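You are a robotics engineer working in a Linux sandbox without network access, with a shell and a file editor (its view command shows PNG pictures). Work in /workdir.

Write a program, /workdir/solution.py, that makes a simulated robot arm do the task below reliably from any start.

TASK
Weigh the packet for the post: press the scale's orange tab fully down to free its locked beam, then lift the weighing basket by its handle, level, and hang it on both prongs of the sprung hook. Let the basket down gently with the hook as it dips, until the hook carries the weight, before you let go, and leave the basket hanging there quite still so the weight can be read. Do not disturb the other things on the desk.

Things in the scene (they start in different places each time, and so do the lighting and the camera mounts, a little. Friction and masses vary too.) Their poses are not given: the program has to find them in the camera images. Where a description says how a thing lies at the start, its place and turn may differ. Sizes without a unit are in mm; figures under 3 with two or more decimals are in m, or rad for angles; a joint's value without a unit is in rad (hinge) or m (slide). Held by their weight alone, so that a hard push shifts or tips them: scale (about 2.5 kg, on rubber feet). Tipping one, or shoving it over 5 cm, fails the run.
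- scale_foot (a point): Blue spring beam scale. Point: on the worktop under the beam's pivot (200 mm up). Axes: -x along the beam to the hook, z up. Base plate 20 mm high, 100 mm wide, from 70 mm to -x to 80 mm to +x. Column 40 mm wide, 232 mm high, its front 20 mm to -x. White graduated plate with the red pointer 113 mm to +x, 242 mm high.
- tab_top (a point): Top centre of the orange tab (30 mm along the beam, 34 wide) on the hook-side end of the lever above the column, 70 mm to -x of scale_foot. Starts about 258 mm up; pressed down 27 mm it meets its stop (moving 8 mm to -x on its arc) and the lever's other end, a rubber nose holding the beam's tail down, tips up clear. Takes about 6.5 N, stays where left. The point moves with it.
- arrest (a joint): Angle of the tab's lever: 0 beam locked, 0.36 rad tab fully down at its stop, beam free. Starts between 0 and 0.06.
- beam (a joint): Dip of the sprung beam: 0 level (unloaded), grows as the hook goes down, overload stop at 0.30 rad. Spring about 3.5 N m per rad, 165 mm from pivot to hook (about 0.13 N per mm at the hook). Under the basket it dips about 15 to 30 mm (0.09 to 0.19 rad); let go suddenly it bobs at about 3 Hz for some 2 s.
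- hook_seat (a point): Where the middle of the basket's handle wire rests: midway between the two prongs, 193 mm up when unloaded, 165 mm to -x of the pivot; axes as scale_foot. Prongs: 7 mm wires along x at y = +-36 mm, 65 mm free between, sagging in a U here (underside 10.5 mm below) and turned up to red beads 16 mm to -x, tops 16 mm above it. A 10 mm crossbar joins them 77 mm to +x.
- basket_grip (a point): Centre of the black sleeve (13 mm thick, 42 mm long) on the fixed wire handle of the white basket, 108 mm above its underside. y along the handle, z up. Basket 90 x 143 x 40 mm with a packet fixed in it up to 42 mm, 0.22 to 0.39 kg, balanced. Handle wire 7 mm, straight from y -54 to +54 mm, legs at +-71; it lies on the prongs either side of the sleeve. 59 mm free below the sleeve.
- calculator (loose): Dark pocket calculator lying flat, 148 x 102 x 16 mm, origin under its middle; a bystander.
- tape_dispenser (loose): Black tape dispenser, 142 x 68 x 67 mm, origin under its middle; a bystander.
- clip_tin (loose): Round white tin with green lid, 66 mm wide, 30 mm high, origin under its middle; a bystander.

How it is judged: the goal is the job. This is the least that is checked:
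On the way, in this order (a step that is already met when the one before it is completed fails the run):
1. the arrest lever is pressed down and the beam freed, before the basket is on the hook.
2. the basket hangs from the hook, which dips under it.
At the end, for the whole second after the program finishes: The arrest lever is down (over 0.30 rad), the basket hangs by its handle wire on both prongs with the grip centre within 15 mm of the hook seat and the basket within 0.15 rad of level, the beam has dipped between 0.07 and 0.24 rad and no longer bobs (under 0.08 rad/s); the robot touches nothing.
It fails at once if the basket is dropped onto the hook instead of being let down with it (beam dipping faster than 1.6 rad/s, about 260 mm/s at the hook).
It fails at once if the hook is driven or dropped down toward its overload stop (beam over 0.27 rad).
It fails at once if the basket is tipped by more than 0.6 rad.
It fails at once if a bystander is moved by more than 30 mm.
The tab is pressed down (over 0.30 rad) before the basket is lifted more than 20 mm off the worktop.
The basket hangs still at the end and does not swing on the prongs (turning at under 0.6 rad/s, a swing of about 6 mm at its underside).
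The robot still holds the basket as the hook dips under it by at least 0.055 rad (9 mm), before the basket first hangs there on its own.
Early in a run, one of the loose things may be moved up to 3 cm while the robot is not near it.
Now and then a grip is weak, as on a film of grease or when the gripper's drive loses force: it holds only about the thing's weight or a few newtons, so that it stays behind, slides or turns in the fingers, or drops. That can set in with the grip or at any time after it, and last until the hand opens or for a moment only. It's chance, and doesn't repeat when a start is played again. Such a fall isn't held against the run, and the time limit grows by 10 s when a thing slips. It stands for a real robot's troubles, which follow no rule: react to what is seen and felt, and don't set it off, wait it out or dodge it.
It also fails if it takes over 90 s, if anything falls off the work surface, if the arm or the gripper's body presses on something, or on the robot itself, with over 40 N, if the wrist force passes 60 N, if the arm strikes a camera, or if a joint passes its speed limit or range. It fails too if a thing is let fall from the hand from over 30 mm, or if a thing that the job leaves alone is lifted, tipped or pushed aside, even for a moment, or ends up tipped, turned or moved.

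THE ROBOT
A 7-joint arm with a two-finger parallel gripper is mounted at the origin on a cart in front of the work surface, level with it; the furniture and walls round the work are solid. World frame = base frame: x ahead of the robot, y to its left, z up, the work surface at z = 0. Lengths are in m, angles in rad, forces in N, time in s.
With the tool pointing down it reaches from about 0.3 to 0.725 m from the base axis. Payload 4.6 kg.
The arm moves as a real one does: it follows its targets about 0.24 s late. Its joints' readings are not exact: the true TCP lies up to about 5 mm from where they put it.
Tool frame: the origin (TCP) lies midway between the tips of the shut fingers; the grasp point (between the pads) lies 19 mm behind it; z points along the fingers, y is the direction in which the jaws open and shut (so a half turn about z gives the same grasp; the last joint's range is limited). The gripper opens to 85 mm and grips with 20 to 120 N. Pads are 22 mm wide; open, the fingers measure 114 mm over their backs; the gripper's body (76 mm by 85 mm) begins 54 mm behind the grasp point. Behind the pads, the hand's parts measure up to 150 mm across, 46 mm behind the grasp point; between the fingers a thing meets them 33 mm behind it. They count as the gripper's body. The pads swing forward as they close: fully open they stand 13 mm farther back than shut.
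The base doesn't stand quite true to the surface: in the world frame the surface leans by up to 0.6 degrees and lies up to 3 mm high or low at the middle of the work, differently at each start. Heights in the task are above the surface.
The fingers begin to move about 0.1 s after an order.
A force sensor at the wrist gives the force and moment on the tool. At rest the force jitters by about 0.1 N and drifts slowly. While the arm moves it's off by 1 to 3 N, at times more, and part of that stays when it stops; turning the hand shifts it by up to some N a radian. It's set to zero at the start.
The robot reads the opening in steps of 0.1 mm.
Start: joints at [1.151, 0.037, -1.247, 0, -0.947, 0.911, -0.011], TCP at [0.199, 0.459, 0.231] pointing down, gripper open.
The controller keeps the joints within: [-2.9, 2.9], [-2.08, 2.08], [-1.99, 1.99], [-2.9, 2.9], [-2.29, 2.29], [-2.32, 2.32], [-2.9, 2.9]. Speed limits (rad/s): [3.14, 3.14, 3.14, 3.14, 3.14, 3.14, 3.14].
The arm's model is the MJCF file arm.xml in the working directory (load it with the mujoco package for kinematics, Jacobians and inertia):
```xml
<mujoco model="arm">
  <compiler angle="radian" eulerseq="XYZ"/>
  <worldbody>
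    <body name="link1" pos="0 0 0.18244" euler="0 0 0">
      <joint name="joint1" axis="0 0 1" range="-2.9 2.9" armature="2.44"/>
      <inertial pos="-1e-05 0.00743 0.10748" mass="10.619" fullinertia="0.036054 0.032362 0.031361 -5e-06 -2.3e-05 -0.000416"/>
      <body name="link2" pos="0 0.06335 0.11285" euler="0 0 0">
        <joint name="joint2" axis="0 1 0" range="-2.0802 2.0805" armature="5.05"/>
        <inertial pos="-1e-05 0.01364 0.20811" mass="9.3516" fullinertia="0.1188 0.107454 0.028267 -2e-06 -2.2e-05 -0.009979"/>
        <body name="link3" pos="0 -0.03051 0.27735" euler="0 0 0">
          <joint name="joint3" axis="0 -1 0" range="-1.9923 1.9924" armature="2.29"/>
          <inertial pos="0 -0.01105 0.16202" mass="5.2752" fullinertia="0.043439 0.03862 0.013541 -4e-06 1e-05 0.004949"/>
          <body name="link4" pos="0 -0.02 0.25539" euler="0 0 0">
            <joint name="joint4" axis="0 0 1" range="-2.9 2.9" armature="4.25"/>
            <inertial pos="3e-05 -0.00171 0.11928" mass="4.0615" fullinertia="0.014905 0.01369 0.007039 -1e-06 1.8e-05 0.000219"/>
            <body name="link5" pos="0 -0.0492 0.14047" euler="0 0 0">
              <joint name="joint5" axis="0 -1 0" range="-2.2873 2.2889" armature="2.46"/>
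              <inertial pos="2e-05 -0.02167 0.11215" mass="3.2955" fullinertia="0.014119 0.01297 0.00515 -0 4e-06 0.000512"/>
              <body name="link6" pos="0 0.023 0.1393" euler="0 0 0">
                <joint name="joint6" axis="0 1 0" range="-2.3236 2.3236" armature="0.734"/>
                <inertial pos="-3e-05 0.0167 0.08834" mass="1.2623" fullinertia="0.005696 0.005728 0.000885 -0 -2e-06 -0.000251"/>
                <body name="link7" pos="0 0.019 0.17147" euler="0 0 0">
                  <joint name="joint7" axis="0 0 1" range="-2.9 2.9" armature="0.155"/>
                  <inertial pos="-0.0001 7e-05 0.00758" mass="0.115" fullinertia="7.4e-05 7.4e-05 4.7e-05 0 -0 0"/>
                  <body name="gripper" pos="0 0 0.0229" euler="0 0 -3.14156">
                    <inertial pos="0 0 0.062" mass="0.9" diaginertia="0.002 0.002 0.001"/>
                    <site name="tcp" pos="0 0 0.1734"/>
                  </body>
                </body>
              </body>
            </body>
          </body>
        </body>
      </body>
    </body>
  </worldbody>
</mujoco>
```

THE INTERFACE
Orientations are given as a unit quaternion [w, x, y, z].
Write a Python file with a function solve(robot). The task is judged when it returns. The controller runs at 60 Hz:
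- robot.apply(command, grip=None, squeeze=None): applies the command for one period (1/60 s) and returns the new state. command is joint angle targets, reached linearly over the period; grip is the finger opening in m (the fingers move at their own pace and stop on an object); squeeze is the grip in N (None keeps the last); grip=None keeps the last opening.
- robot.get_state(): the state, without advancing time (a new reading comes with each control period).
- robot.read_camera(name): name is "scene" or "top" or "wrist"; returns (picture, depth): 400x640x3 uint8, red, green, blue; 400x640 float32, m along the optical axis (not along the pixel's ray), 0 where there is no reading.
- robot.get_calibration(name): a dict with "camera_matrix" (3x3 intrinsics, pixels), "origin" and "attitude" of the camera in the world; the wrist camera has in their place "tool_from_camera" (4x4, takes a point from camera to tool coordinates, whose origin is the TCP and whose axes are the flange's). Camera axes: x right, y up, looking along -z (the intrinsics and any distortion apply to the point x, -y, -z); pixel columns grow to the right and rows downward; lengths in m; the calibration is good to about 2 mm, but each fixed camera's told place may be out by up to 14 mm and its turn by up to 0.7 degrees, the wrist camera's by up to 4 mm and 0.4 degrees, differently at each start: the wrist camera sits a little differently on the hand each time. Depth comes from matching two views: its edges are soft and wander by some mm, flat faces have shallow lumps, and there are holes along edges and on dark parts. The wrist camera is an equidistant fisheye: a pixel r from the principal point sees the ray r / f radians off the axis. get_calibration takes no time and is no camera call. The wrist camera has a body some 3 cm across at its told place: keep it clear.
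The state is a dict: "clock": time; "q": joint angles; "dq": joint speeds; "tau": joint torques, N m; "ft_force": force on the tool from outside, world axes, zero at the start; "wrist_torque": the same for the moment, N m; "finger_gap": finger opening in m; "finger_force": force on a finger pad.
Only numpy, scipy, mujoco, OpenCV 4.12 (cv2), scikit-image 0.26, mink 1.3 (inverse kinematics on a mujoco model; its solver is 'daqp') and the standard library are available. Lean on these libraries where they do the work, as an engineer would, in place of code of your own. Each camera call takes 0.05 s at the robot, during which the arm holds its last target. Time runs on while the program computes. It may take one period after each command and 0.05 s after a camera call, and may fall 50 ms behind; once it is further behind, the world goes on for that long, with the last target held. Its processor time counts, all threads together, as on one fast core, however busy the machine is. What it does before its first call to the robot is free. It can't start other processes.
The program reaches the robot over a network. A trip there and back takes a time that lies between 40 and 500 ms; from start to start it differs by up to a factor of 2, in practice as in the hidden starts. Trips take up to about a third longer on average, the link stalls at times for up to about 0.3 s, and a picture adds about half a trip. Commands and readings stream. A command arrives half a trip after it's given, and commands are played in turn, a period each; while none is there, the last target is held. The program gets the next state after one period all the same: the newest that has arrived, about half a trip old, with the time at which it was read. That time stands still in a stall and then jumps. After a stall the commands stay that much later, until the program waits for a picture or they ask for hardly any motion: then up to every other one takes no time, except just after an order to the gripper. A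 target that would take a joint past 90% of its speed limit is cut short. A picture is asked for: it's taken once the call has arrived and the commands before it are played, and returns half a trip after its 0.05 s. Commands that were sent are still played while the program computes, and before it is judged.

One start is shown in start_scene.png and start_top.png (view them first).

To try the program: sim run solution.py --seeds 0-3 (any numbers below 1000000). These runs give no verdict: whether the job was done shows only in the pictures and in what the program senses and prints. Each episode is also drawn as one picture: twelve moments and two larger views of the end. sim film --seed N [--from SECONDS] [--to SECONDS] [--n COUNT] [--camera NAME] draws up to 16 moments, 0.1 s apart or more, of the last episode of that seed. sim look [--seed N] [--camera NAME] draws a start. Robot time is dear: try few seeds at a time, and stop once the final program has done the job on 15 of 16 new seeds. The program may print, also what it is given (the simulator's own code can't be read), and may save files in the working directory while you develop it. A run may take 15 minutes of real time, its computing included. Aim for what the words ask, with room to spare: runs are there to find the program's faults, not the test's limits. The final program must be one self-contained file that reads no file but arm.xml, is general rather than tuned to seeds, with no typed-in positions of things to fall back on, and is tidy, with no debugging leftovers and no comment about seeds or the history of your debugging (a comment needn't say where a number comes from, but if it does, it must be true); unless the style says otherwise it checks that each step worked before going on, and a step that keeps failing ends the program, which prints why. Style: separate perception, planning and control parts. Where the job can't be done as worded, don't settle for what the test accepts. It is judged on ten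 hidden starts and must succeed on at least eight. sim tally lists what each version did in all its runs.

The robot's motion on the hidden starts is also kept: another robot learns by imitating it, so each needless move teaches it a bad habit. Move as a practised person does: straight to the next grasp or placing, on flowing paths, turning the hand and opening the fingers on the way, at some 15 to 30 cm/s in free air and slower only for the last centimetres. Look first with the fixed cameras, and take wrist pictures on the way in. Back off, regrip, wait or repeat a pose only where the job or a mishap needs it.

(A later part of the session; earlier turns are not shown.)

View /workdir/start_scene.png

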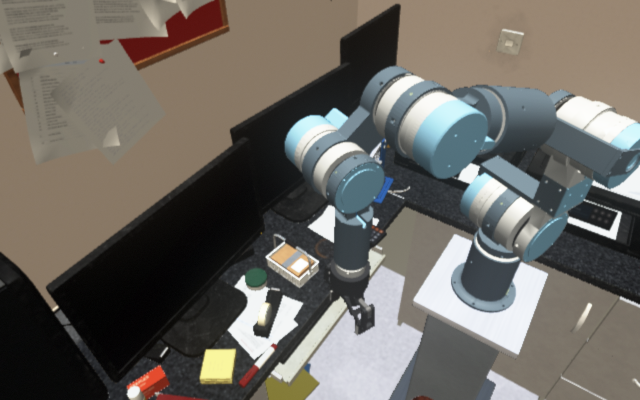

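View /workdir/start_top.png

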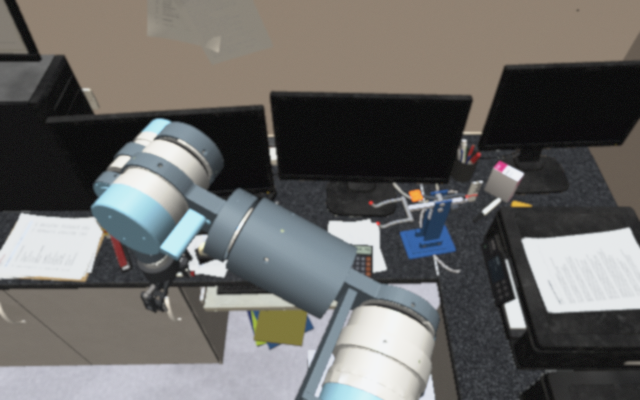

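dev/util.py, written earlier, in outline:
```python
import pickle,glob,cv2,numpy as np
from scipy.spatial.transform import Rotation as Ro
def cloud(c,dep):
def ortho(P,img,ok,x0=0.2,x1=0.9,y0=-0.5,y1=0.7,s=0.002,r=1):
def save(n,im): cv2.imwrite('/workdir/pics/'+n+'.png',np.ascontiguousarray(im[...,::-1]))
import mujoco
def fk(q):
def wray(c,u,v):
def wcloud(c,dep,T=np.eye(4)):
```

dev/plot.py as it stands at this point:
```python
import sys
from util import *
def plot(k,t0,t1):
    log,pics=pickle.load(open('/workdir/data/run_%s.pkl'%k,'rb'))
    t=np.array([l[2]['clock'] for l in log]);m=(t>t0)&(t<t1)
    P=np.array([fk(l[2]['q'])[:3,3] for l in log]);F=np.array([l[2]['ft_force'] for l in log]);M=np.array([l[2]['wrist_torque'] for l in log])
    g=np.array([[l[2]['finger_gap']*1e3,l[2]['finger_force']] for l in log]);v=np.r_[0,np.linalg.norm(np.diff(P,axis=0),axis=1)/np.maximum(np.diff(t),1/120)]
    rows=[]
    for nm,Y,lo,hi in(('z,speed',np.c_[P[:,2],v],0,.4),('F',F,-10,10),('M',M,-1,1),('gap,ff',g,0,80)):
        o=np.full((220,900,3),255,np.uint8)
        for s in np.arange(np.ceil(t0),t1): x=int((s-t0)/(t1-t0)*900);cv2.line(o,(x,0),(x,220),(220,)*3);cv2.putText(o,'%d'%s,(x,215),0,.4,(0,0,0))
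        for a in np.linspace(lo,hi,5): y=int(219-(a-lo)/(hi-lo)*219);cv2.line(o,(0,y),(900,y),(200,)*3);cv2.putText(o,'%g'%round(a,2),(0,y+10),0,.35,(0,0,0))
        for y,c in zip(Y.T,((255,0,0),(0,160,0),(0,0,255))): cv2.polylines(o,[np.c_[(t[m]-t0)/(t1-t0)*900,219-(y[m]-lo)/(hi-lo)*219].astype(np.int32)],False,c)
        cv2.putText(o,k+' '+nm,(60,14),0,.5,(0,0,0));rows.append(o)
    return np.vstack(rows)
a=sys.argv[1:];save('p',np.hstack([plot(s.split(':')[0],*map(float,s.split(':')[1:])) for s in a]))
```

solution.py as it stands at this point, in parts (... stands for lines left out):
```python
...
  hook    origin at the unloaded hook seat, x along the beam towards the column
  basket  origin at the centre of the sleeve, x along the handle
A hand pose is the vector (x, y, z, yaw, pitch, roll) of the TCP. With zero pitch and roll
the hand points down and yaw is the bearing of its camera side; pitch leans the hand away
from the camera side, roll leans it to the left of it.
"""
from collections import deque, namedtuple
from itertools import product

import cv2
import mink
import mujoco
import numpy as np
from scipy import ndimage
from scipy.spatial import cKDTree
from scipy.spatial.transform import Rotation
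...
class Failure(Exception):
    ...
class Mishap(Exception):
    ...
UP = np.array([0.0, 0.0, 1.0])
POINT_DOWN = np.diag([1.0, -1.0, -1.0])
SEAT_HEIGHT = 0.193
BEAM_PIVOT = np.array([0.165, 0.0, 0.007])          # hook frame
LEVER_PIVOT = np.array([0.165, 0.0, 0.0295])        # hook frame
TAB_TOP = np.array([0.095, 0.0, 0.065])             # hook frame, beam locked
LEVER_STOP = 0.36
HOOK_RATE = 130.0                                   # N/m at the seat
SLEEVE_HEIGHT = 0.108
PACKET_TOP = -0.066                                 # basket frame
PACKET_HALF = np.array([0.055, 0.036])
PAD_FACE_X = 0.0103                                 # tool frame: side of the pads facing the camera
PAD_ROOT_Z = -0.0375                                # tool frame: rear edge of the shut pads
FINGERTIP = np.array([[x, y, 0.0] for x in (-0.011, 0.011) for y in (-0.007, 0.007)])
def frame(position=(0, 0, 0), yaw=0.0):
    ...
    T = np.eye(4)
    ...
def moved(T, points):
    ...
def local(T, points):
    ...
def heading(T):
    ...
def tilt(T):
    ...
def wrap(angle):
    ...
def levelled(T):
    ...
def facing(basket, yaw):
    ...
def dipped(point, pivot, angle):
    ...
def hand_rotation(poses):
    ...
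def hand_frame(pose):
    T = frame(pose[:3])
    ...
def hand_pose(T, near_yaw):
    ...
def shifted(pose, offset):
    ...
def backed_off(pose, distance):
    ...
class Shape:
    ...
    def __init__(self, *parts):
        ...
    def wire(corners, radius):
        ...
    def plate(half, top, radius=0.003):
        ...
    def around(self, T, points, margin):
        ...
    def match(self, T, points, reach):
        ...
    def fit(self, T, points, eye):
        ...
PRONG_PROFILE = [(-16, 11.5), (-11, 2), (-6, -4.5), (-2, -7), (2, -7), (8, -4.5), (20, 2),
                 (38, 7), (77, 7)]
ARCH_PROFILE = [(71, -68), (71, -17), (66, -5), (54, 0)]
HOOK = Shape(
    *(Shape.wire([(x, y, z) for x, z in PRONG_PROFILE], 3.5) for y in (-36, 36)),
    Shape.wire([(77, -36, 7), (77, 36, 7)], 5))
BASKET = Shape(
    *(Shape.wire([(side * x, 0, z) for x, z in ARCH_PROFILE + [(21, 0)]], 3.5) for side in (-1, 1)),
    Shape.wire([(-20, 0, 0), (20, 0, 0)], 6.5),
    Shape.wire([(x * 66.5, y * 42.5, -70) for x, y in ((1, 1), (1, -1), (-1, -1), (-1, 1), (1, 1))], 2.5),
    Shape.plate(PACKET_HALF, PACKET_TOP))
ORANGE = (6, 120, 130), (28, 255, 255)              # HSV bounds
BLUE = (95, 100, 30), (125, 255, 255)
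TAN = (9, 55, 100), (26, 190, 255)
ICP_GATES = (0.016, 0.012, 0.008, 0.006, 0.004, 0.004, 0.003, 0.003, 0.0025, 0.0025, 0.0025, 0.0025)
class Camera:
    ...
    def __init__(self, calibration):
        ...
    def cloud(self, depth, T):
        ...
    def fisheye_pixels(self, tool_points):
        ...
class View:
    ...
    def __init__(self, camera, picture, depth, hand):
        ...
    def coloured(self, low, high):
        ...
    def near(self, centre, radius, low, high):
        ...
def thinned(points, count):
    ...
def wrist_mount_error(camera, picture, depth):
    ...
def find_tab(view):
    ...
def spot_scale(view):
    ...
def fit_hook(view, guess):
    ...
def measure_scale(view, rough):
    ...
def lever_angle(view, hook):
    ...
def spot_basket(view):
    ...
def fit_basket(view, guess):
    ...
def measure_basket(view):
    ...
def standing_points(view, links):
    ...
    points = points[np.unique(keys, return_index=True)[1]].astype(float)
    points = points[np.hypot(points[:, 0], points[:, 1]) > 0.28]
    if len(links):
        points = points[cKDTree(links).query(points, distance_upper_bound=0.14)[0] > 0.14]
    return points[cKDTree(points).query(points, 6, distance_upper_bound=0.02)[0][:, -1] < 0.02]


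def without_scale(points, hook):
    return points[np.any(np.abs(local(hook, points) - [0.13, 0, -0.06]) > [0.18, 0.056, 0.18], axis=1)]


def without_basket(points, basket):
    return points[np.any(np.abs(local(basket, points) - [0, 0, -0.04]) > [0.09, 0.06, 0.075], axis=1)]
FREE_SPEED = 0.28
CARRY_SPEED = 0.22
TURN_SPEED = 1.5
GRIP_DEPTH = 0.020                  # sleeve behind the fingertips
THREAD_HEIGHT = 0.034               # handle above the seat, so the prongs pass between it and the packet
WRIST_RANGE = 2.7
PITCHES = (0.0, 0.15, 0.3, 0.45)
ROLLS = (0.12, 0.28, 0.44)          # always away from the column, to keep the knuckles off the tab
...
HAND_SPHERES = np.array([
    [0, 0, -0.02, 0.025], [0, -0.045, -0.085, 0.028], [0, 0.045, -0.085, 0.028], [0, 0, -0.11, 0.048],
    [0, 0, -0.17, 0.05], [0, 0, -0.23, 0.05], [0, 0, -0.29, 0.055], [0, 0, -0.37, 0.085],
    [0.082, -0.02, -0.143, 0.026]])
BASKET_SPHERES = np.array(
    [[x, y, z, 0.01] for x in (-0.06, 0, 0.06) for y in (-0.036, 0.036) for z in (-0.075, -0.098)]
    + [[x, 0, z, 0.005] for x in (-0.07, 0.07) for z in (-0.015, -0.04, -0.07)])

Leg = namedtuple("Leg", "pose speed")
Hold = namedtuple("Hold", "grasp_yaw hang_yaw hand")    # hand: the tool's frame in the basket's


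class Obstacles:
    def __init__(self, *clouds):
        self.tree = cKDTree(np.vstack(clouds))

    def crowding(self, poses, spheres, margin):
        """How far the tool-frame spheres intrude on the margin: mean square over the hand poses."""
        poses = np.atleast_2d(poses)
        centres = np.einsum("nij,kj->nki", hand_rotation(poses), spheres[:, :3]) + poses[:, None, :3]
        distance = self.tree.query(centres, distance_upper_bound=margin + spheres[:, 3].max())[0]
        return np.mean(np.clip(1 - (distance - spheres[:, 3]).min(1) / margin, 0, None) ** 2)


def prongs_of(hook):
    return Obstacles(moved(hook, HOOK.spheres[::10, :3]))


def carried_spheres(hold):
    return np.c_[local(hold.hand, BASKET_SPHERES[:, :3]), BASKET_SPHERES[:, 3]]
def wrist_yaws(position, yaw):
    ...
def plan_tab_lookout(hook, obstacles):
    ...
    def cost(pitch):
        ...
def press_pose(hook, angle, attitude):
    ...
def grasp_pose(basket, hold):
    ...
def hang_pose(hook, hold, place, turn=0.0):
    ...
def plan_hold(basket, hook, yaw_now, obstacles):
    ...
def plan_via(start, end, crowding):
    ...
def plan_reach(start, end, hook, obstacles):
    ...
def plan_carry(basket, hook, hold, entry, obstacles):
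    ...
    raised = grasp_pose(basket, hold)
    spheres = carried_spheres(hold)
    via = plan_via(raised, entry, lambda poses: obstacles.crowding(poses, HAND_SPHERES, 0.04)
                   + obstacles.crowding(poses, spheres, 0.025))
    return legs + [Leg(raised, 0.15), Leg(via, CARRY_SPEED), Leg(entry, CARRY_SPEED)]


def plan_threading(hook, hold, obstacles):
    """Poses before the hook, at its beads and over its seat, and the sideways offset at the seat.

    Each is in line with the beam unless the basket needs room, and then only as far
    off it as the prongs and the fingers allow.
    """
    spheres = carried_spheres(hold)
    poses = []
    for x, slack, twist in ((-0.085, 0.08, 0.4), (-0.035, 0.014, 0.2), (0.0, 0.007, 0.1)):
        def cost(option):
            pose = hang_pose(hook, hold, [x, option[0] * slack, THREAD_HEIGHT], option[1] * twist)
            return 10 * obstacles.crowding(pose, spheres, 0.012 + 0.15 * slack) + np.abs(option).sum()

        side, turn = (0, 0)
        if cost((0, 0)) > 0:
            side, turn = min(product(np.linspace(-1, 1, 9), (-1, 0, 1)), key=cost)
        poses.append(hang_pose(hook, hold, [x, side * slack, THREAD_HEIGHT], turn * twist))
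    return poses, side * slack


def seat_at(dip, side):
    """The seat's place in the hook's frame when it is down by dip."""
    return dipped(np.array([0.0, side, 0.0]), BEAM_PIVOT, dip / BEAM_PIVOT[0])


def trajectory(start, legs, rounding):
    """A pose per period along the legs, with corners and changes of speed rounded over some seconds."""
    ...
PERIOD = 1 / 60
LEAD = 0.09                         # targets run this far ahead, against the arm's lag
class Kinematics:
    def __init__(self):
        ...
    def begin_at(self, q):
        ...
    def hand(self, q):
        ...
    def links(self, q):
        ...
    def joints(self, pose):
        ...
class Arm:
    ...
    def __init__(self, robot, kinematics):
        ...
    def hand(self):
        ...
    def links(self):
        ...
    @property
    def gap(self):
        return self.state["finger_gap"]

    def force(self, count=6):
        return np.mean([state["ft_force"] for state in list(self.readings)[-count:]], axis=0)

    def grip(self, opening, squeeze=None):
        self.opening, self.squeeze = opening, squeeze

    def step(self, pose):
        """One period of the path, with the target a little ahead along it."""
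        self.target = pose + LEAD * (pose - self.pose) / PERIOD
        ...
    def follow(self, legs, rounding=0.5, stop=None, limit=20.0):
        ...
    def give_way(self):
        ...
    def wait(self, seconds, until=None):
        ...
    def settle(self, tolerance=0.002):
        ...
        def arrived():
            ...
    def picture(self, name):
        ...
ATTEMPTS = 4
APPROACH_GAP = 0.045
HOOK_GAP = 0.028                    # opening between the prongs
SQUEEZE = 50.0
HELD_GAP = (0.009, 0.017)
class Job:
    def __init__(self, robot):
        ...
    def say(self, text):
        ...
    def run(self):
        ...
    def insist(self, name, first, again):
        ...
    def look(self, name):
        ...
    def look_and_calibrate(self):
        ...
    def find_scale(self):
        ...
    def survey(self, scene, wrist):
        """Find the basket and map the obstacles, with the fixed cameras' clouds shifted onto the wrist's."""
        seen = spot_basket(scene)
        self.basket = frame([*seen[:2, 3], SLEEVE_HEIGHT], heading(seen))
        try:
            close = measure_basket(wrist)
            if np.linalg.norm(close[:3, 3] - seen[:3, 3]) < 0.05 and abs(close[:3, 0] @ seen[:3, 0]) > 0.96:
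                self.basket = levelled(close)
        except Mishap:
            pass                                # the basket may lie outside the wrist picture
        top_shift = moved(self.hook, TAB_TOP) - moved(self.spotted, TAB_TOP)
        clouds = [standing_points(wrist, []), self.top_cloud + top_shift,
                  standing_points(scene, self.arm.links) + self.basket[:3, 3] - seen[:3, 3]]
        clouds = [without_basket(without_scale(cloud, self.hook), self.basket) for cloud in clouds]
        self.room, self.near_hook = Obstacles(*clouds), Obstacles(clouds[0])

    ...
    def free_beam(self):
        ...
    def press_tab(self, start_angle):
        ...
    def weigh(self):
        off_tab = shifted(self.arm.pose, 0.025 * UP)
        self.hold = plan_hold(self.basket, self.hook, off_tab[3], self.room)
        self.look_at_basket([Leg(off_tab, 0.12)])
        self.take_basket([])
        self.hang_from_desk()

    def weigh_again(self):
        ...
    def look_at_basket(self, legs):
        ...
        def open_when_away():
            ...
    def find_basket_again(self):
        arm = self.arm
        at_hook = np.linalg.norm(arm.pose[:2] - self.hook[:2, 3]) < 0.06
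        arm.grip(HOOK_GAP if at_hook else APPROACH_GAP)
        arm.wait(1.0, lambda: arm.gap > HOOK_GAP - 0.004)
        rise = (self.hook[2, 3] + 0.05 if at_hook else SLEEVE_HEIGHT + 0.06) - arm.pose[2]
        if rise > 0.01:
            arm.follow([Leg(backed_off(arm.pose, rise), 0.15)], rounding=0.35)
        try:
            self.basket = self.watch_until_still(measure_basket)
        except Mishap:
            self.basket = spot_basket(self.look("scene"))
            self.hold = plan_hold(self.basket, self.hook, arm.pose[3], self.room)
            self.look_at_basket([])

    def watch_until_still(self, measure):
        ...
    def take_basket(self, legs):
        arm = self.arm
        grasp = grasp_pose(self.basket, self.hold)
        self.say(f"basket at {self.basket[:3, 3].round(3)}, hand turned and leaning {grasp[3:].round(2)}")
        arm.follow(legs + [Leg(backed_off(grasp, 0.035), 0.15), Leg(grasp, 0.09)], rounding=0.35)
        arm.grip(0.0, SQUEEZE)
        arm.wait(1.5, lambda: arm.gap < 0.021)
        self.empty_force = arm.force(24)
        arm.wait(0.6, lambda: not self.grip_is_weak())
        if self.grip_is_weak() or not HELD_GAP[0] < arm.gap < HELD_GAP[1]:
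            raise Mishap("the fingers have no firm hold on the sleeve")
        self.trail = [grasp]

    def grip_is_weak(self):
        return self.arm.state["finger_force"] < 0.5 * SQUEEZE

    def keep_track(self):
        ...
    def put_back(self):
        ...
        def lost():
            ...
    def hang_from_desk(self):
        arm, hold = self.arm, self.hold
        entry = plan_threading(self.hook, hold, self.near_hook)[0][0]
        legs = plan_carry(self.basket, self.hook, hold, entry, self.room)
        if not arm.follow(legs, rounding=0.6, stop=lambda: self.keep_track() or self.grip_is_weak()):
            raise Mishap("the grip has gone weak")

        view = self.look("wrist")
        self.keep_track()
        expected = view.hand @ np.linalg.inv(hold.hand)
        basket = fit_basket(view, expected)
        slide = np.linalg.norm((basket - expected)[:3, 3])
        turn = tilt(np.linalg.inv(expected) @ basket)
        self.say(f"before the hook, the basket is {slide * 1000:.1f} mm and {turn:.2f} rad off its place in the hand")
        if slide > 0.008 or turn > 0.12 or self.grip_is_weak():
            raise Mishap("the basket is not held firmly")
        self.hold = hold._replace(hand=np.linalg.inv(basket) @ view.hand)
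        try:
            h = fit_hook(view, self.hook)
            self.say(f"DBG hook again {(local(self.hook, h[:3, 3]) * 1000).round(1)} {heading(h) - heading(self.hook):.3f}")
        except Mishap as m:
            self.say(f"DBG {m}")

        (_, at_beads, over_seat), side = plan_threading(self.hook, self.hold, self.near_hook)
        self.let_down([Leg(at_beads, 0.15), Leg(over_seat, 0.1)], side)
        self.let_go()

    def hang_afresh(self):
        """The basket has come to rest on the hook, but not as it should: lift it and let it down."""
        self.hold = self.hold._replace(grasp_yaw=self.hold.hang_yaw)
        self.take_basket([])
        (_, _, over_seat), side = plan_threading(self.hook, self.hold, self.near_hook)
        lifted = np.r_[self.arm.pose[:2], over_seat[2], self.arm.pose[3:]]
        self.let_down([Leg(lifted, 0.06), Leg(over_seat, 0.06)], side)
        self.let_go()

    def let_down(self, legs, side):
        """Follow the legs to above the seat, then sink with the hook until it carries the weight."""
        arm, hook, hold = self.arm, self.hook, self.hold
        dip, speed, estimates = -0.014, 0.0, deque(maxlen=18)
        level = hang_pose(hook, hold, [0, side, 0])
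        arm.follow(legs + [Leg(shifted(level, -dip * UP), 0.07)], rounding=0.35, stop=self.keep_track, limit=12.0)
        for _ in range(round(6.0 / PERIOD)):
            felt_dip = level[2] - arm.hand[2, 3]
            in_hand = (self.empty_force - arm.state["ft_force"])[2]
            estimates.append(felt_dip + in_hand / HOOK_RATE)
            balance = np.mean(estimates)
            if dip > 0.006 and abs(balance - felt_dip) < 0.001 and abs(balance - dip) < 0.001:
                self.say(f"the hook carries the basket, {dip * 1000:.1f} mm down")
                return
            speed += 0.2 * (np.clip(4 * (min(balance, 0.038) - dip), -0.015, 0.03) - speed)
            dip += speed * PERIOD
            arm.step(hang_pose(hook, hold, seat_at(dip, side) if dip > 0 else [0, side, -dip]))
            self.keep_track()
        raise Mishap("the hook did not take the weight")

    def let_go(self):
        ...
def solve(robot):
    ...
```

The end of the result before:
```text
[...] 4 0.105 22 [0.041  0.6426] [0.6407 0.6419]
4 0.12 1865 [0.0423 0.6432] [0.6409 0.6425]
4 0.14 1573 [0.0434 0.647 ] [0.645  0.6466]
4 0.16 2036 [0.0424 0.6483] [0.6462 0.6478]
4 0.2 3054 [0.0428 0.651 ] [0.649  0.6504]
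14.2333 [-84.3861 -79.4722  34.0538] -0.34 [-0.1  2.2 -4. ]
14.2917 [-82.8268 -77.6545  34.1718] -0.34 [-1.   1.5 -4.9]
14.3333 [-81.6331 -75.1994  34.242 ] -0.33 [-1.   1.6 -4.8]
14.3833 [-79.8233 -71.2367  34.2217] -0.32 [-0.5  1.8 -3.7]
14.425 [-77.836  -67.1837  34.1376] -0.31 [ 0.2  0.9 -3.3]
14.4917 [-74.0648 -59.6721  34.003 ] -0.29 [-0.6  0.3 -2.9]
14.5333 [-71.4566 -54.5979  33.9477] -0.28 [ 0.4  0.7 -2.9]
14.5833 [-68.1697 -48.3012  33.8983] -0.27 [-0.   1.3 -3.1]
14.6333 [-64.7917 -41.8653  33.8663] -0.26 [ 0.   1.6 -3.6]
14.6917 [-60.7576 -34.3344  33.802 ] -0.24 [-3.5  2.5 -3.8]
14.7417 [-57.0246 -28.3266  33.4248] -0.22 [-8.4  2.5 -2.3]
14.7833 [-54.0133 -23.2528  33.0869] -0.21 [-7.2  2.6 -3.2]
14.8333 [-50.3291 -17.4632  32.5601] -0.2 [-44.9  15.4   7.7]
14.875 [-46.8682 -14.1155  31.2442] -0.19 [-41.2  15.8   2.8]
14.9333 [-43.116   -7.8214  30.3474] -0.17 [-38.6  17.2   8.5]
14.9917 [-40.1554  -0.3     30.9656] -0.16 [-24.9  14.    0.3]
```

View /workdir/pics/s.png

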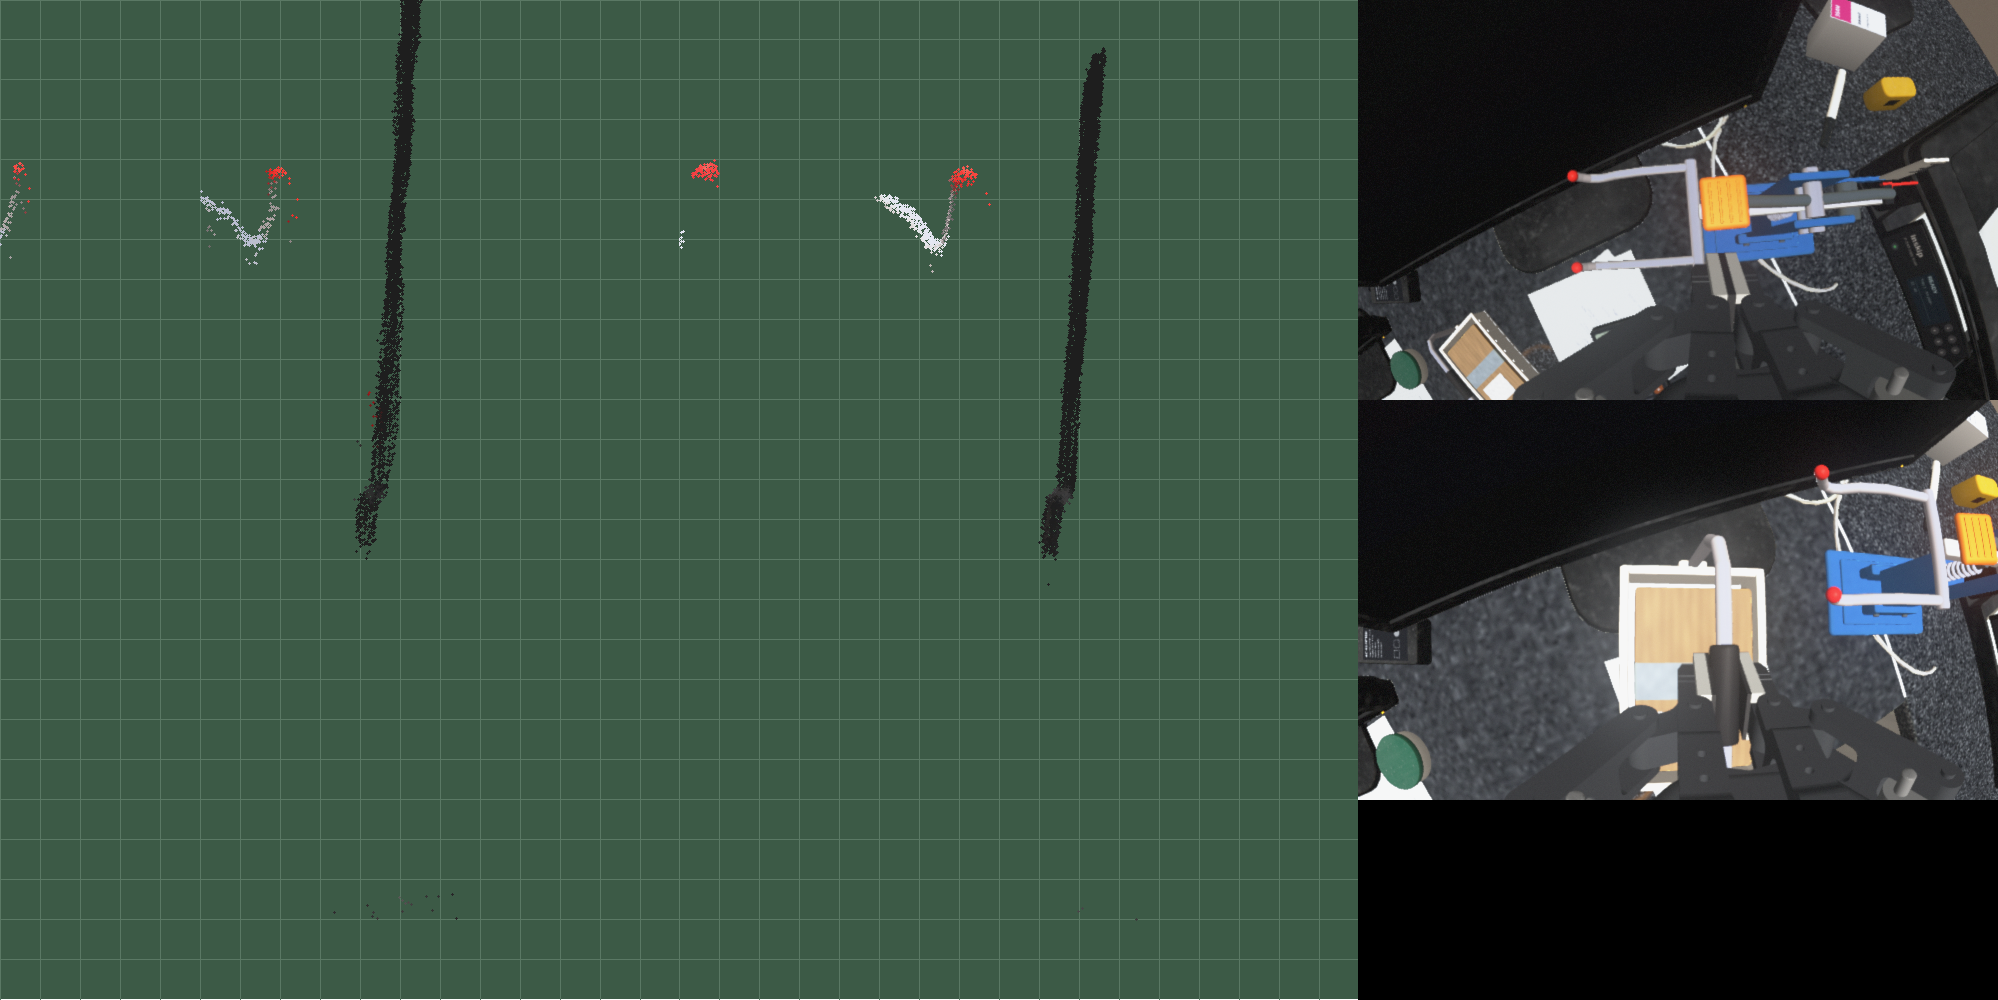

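```bash
mkdir -p /workdir/dev/looks; cd /workdir/dev/looks; for s in 4 $(seq 100 199); do f=$(sim look --seed $s --camera top | awk '{print $2}'); mv $f s$s.png; done; cd ..; cat > v9.py <<'E'
from util import *
from scipy import ndimage as ni
log,pics=pickle.load(open('../data/run_0.2797.pkl','rb'));c=pics[0][1];ref=cv2.cvtColor(pics[0][2],cv2.COLOR_RGB2GRAY)
K=c['camera_matrix'];R=Ro.from_quat(c['attitude'],scalar_first=True).as_matrix()
sift=cv2.SIFT_create(contrastThreshold=.01);mask=np.zeros((400,640),np.uint8);mask[50:330,260:]=255;mask[170:,200:480]=0
k0,d0=sift.detectAndCompute(ref,mask)
out=[]
for f in sorted(glob.glob('looks/s*.png')):
    im=cv2.imread(f);k1,d1=sift.detectAndCompute(cv2.cvtColor(im,cv2.COLOR_BGR2GRAY),None)
    m=[a for a,b in cv2.BFMatcher().knnMatch(d0,d1,k=2) if a.distance<.8*b.distance]
    H,_=cv2.estimateAffinePartial2D(np.float32([k1[a.trainIdx].pt for a in m]),np.float32([k0[a.queryIdx].pt for a in m]),ransacReprojThreshold=2)
    im=cv2.warpAffine(im,H,(640,400));h=cv2.cvtColor(im,cv2.COLOR_BGR2HSV)
    roi=np.zeros((400,640),bool);roi[160:235,340:450]=1
    def blobs(mk,n):
        L,N=ni.label(mk&roi);return sorted([((L==k).sum(),)+ni.center_of_mass(L==k) for k in range(1,N+1) if (L==k).sum()>=n])[::-1]
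    def W(b,z): d=R@[(b[2]-K[0,2])/K[0,0],-(b[1]-K[1,2])/K[1,1],-1];return c['origin']+d*(z-c['origin'][2])/d[2]
    tab=W(blobs((h[...,0]>7)&(h[...,0]<26)&(h[...,1]>130)&(h[...,2]>170),10)[0],.256)
    B=[W(b,.205) for b in blobs(((h[...,0]<7)|(h[...,0]>170))&(h[...,1]>90)&(h[...,2]>90),2)];B=[b for b in B if abs(np.linalg.norm((b-tab)[:2])-.117)<.012 and b[1]>tab[1]]
    if not B: print(f,'?');continue
    b=max(B,key=lambda b:b[0]);yaw=np.arctan2(b[0]-tab[0],b[1]-tab[1])-.314
    out.append((tab[0]+.095*np.sin(yaw),yaw,tab[0]-.07*np.sin(yaw),f))
r=[o for o in out if o[3].endswith('s4.png')][0];print(r)
A=sorted(((o[0]+.582-r[0]+max(.0745*np.cos(o[1]),.069*np.cos(o[1])+.045*abs(np.sin(o[1]))),o[0]+.582-r[0],o[1],o[2]+.582-r[0],o[3]) for o in out),reverse=True)
for a in A[:16]: print(np.round(a[:4],3),a[4])
print(len(A),np.percentile([a[1:4] for a in A],[0,5,50,95,100],axis=0))
E
python v9.py
```

```text
looks/s140.png ?
looks/s169.png ?
(np.float64(0.5622920950930055), np.float64(0.4406144225424326), np.float64(0.4919203731589321), 'looks/s4.png')
[0.664 0.582 0.441 0.512] looks/s4.png
[ 0.63   0.556 -0.122  0.576] looks/s100.png
[0.62  0.545 0.142 0.522] looks/s172.png
[0.615 0.54  0.006 0.539] looks/s166.png
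[ 0.609  0.532 -0.23   0.569] looks/s168.png
[0.609 0.535 0.101 0.518] looks/s123.png
[0.608 0.526 0.556 0.438] looks/s129.png
[0.607 0.529 0.258 0.487] looks/s194.png
[ 0.605  0.529 -0.174  0.558] looks/s135.png
[0.605 0.526 0.303 0.477] looks/s161.png
[0.605 0.531 0.069 0.519] looks/s179.png
[0.604 0.53  0.063 0.52 ] looks/s118.png
[0.603 0.529 0.13  0.508] looks/s144.png
[ 0.602  0.527 -0.055  0.536] looks/s191.png
[0.6   0.522 0.276 0.477] looks/s165.png
[0.599 0.521 0.241 0.482] looks/s158.png
99 [[ 0.41192862 -0.76253055  0.39855029]
 [ 0.43137928 -0.35800314  0.43191949]
 [ 0.48134484 -0.09988909  0.49622802]
 [ 0.5318386   0.35089974  0.54808564]
 [ 0.582       0.55624367  0.5764632 ]]
```

```bash
cd /workdir/dev; cat > t3.py <<'E'
from util import *
import sys
for k in sys.argv[1:]:
    log,pics=pickle.load(open('../data/run_%s.pkl'%k,'rb'))
    t=np.array([l[2]['clock'] for l in log]);F=np.array([l[2]['ft_force'] for l in log]);ff=np.array([l[2]['finger_force'] for l in log]);z=np.array([fk(l[2]['q'])[2,3] for l in log])
    rel=np.nonzero(ff>30)[0][-1];g=np.nonzero(ff[:rel]<1)[0][-1]
    print(k,'before grasp',[F[g-a-12:g-a,2].mean().round(2) for a in (60,48,36,24,12,2)],'after release',[F[rel+a:rel+a+12,2].mean().round(2) for a in (8,20,32,44)])
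    print('   ',' '.join('%.1f:%.2f'%((z[i-6:i+6].mean()-z[rel])*1e3,F[i-6:i+6,2].mean()) for i in range(rel-174,rel,12)))
E
python t3.py 0.2993 0.2950 0.3107 0.2803
```

```text
0.2993 before grasp [np.float64(0.64), np.float64(-0.67), np.float64(0.01), np.float64(-0.55), np.float64(-0.17), np.float64(-0.13)] after release [np.float64(0.03), np.float64(-0.01), np.float64(-0.05), np.float64(-0.31)]
    51.9:-3.00 51.9:-3.05 51.7:-2.90 50.3:-2.41 41.2:-3.20 33.3:-3.20 30.6:-2.66 25.9:-2.89 20.1:-2.72 14.1:-1.91 8.6:-1.17 3.8:-0.74 1.8:-0.52 1.0:-0.26 0.2:-0.32
0.2950 before grasp [np.float64(0.64), np.float64(-1.21), np.float64(0.06), np.float64(-0.08), np.float64(-0.49), np.float64(-0.38)] after release [np.float64(-0.18), np.float64(-0.2), np.float64(-0.39), np.float64(-0.19)]
    54.1:-3.17 54.1:-3.06 53.8:-2.61 48.8:-2.77 38.7:-3.58 34.3:-2.99 30.8:-3.09 25.8:-3.08 20.1:-2.83 13.9:-1.97 8.5:-1.37 4.6:-1.19 2.9:-0.87 1.4:-0.50 0.2:-0.39
0.3107 before grasp [np.float64(0.82), np.float64(-0.19), np.float64(0.57), np.float64(0.23), np.float64(0.01), np.float64(-0.17)] after release [np.float64(0.3), np.float64(0.27), np.float64(-0.27), np.float64(-1.01)]
    60.4:-3.65 59.9:-3.44 53.0:-3.11 43.0:-3.56 39.8:-3.04 36.0:-3.38 31.2:-3.51 25.0:-3.39 20.6:-2.84 15.0:-1.95 9.1:-1.15 4.1:-0.65 1.6:-0.42 0.8:0.04 0.2:0.10
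0.2803 before grasp [np.float64(0.55), np.float64(0.52), np.float64(0.28), np.float64(0.01), np.float64(0.45), np.float64(0.38)] after release [np.float64(0.38), np.float64(0.41), np.float64(0.31), np.float64(-0.33)]
    63.0:-3.52 63.2:-3.04 62.8:-2.37 57.0:-3.11 45.5:-3.46 40.0:-3.23 36.5:-3.00 30.9:-3.60 25.0:-2.63 19.5:-2.37 13.8:-1.58 8.3:-0.66 3.0:0.03 0.5:0.36 0.1:0.52
```

```bash
cd /workdir; python - <<'E'
s=open('solution.py').read()
def rep(a,b):
    global s
    assert s.count(a)==1,a
    s=s.replace(a,b)
def between(a,b,new):
    global s
    i=s.index(a);j=s.index(b,i) if b else len(s);s=s[:i]+new+s[j:]
between("    def crowding(self","def prongs_of",'''    def clearance(self, poses, spheres, margin):
        """For each hand pose, the least gap to the tool-frame spheres, up to the margin."""
        poses = np.atleast_2d(poses)
        centres = np.einsum("nij,kj->nki", hand_rotation(poses), spheres[:, :3]) + poses[:, None, :3]
        distance = self.tree.query(centres, distance_upper_bound=margin + spheres[:, 3].max())[0]
        return np.minimum((distance - spheres[:, 3]).min(1), margin)

    def crowding(self, poses, spheres, margin):
        """How far the spheres intrude on the margin: mean square over the poses, 1 for touching."""
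        return np.mean((1 - self.clearance(poses, spheres, margin) / margin) ** 2)


''')
rep('''def without_scale(''','''def solid(points):
    """The surfaces backed up away from the robot, so that their far side does not pass for free space."""
    outward = points * [1, 1, 0] / np.hypot(points[:, 0], points[:, 1])[:, None]
    return np.vstack([points + depth * outward for depth in np.arange(0, 0.1, 0.01)])


def without_scale(''')
rep("Obstacles(clouds[0])","Obstacles(solid(clouds[0]))")
between("def plan_threading(","def seat_at",'''def plan_threading(hook, hold, obstacles):
    """The basket's way onto the hook: in line with the beam, unless it needs room.

    It then keeps only as far off that line as the prongs and the fingers allow.
    """
    spheres = carried_spheres(hold)
    poses = []
    for x, slack, twist in ((-0.085, 0.08, 0.4), (-0.035, 0.018, 0.2), (0.0, 0.007, 0.1)):
        def pose_for(option):
            return hang_pose(hook, hold, [x, option[0] * slack, THREAD_HEIGHT], option[1] * twist)

        def cost(option):
            return 10 * obstacles.crowding(pose_for(option), spheres, 0.012 + 0.15 * slack) + np.abs(option).sum()

        best = min(product(np.linspace(-1, 1, 9), (-1, 0, 1)), key=cost) if cost((0, 0)) > 0 else (0, 0)
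        poses.append(pose_for(best))
    side = best[0] * slack
    way = np.vstack([poses, hang_pose(hook, hold, [0, side, 0])])
    return Threading(*poses, side, obstacles.clearance(way, spheres, 0.05).min())


''')
rep('''in the basket's
''','''in the basket's
Threading = namedtuple("Threading", "entry at_beads over_seat side clearance")
''')
rep("plan_threading(self.hook, hold, self.near_hook)[0][0]","plan_threading(self.hook, hold, self.near_hook).entry")
between('''        try:
            h = fit_hook''',"        self.let_go()",'''        with suppress(Mishap):                  # the hand may hide the prongs
            self.hook = fit_hook(view, self.hook)

        way = plan_threading(self.hook, self.hold, self.near_hook)
        self.let_down([Leg(way.at_beads, 0.15), Leg(way.over_seat, 0.1)], way.side)
''')
between("        (_, _, over_seat), side","        self.let_go()",'''        way = plan_threading(self.hook, self.hold, self.near_hook)
        lifted = shifted(self.arm.pose, (way.over_seat[2] - self.arm.pose[2]) * UP)
        self.let_down([Leg(lifted, 0.06), Leg(way.over_seat, 0.06)], way.side)
''')
rep('''        try:
            close = measure_basket(wrist)''','''        with suppress(Mishap):                  # the basket may lie outside the wrist picture
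            close = measure_basket(wrist)''')
rep('''        except Mishap:
            pass                                # the basket may lie outside the wrist picture
''','')
rep("from itertools","from contextlib import suppress\nfrom itertools")
rep('''        self.look_at_basket([Leg(off_tab, 0.12)])
''','''        if plan_threading(self.hook, self.hold, self.near_hook).clearance < -0.004:
            self.arm.follow([Leg(off_tab, 0.12)], limit=40.0)
            raise Failure("the hook stands so close to the furniture that the basket cannot get onto it")
        self.look_at_basket([Leg(off_tab, 0.12)])
''')
rep("maxlen=60","maxlen=120")
rep('''    def grip(self, opening''','''    def quiet_force(self):
        """The force over those recent readings in which the arm moved least."""
        quiet = sorted(self.readings, key=lambda state: np.linalg.norm(state["dq"]))[:20]
        return np.mean([state["ft_force"] for state in quiet], axis=0)

    def grip(self, opening''')
rep("arm.force(24)","arm.quiet_force()")
rep('''        arm.follow(legs + [Leg(backed_off(grasp, 0.035)''','''        arm.forget()
        arm.follow(legs + [Leg(backed_off(grasp, 0.035)''')
rep('''    def grip(self, opening''','''    def forget(self):
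        self.readings = deque([self.state], maxlen=240)

    def grip(self, opening''')
rep('''        self.readings = deque([self.state], maxlen=120)
''','''        self.readings = deque([self.state], maxlen=240)
''')
rep('''    def forget(self):
        self.readings = deque([self.state], maxlen=240)
''','''    def forget_readings(self):
        self.readings.clear()
        self.readings.append(self.state)
''')
rep("arm.forget()","arm.forget_readings()")
rep("< 0.5 * SQUEEZE","< 0.7 * SQUEEZE")
rep("abs(balance - felt_dip) < 0.001 and abs(balance - dip) < 0.001","abs(balance - felt_dip) < 0.001 and abs(balance - dip) < 0.0006")
open('solution.py','w').write(s)
E
cat > dev/inject.py <<'E'

_solve2 = solve
def solve(robot):
    """Dev only: lose the basket once at a chosen stage."""
    import sys
    st={'n':None,'held':0}
    class R:
        def __getattr__(s,k): return getattr(robot,k)
        def apply(s,c,grip=None,squeeze=None):
            f=sys._getframe();names=[];job=None
            while f:
                names.append(f.f_code.co_name)
                if f.f_code.co_name=='run' and 'self' in f.f_locals and hasattr(f.f_locals['self'],'hook'): job=f.f_locals['self']
                f=f.f_back
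            if st['n'] is None and job and job.trail:
                p=local(job.hook,job.arm.hand[:3,3])
                if WHEN(names,p,job): st['n']=0;print('INJECT',job.arm.state['clock'],p.round(3))
            if st['n'] is not None:
                st['n']+=1
                if st['n']==1: grip=.016
                if st['n']==10: grip=0.
            return robot.apply(c,grip=grip,squeeze=squeeze)
    _solve2(R())
E
cat > dev/inj.sh <<'E'
cd /workdir; (cat solution.py dev/tail.py dev/inject.py; echo "WHEN=lambda names,p,job: $2") > dev/injected.py; sim run dev/injected.py --seeds $1
E
bash dev/inj.sh 6 "'hang_from_desk' in names and p[0]>-.19"; bash dev/inj.sh 7 "'let_down' in names"; bash dev/inj.sh 8 "'let_down' in names and p[0]>-.008 and p[2]<.005"
```

```text
seed 6: ran (25.82 s, 0.57 s of it while the program computed)
  peaks (forces smoothed over 0.04 s; joint_speed as a share of its limit): {'wrist_N': 26.94, 'joint_speed': 0.37}
  printed:
      4.2 s  hook at [ 0.454 -0.084  0.193], turned -1.11, lever at 0.03 rad
      6.4 s  tab pressed to its stop, felt +1.3 mm past the place seen
      9.2 s  basket at [0.439 0.233 0.107], hand turned and leaning [ 0.45 -0.01  0.11]
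    INJECT 12.5667 [-0.19   0.066 -0.01 ]
     13.0 s  hanging the basket: the grip has gone weak
     14.5 s  basket at [0.421 0.031 0.124], hand turned and leaning [ 0.17 -0.01  0.11]
     18.3 s  before the hook, the basket is 0.6 mm and 0.00 rad off its place in the hand
     22.0 s  the hook carries the basket, 15.7 mm down
     24.4 s  the basket hangs still, 17.6 mm down, 1.5 mm off the seat, 0.011 rad off level
    log 0.2977
seed 6 drawn, picture: /workdir/pics/film_20_6.png
1 run
seed 7: ran (24.77 s, 0.48 s of it while the program computed)
  peaks (forces smoothed over 0.04 s; joint_speed as a share of its limit): {'wrist_N': 22.96, 'joint_speed': 0.57}
  printed:
      3.7 s  hook at [ 0.489 -0.014  0.191], turned -1.42, lever at 0.02 rad
      5.8 s  tab pressed to its stop, felt +1.4 mm past the place seen
      8.1 s  basket at [0.499 0.191 0.106], hand turned and leaning [0.15 0.15 0.11]
     12.8 s  before the hook, the basket is 1.1 mm and 0.01 rad off its place in the hand
    INJECT 12.8333 [-0.082 -0.     0.014]
     13.3 s  hanging the basket: the basket slipped out of the fingers
     14.8 s  basket at [0.474 0.093 0.106], hand turned and leaning [0.17 0.   0.11]
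     18.5 s  before the hook, the basket is 1.2 mm and 0.00 rad off its place in the hand
     21.3 s  the hook carries the basket, 10.8 mm down
     23.4 s  the basket hangs still, 17.4 mm down, 0.6 mm off the seat, 0.004 rad off level
    log 0.2973
seed 7 drawn, picture: /workdir/pics/film_21_7.png
1 run
seed 8: ran (30.79 s, 0.35 s of it while the program computed)
  peaks (forces smoothed over 0.04 s; joint_speed as a share of its limit): {'wrist_N': 23.46, 'joint_speed': 0.57}
  printed:
      3.9 s  hook at [ 0.513 -0.067  0.19 ], turned -1.91, lever at 0.02 rad
      5.8 s  tab pressed to its stop, felt -0.0 mm past the place seen
      8.5 s  basket at [0.546 0.222 0.104], hand turned and leaning [2.42 0.15 0.12]
     14.4 s  before the hook, the basket is 1.4 mm and 0.01 rad off its place in the hand
    INJECT 15.7 [0.002 0.004 0.004]
     16.1 s  hanging the basket: the basket slipped out of the fingers
     21.2 s  basket at [ 0.514 -0.069  0.17 ], hand turned and leaning [-0.33  0.14  0.11]
     27.2 s  the hook carries the basket, 17.1 mm down
     29.3 s  the basket hangs still, 19.8 mm down, 0.6 mm off the seat, 0.011 rad off level
    log 0.3065
seed 8 drawn, picture: /workdir/pics/film_22_8.png
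1 run
```

```bash
cd /workdir/dev; python t3.py 0.2977 0.2973 0.3065 | sed 's/np.float64//g'; python plot.py 0.2973:14:23 0.3065:15:30
```

View /workdir/pics/p.png

View /workdir/pics/film_20_6.png

```text
0.2977 before grasp [(0.3), (-0.21), (-0.29), (-0.26), (0.15), (0.1)] after release [(-0.01), (-0.22), (-0.26), (-0.54)]
    50.1:-2.16 43.5:-1.73 33.6:-2.53 30.6:-2.17 27.9:-1.86 22.3:-2.31 18.2:-2.08 15.2:-1.72 12.0:-1.55 7.3:-1.02 3.6:-0.43 1.7:-0.05 0.4:0.19 -0.2:0.01 -0.2:0.03
0.2973 before grasp [(-0.41), (0.04), (0.43), (-0.6), (-0.15), (-0.09)] after release [(0.27), (0.15), (-0.19), (-0.11)]
    44.1:-2.33 44.6:-2.04 45.0:-2.64 44.8:-2.60 44.7:-2.51 39.8:-2.00 28.9:-2.70 24.9:-2.14 21.5:-2.01 16.2:-2.16 11.4:-1.65 6.7:-0.84 2.6:-0.57 0.8:-0.16 0.2:-0.02
0.3065 before grasp [(-0.1), (-0.08), (-0.58), (-0.46), (-0.78), (-0.5)] after release [(-0.22), (-0.19), (-0.44), (-0.94)]
    31.4:-2.87 28.0:-2.89 23.0:-2.78 17.1:-2.83 11.7:-2.02 6.4:-1.57 2.5:-0.74 0.4:-0.35 -0.2:-0.06 -0.5:-0.20 0.0:-0.57 1.4:-0.66 1.7:-0.77 1.3:-0.58 0.3:-0.66
```

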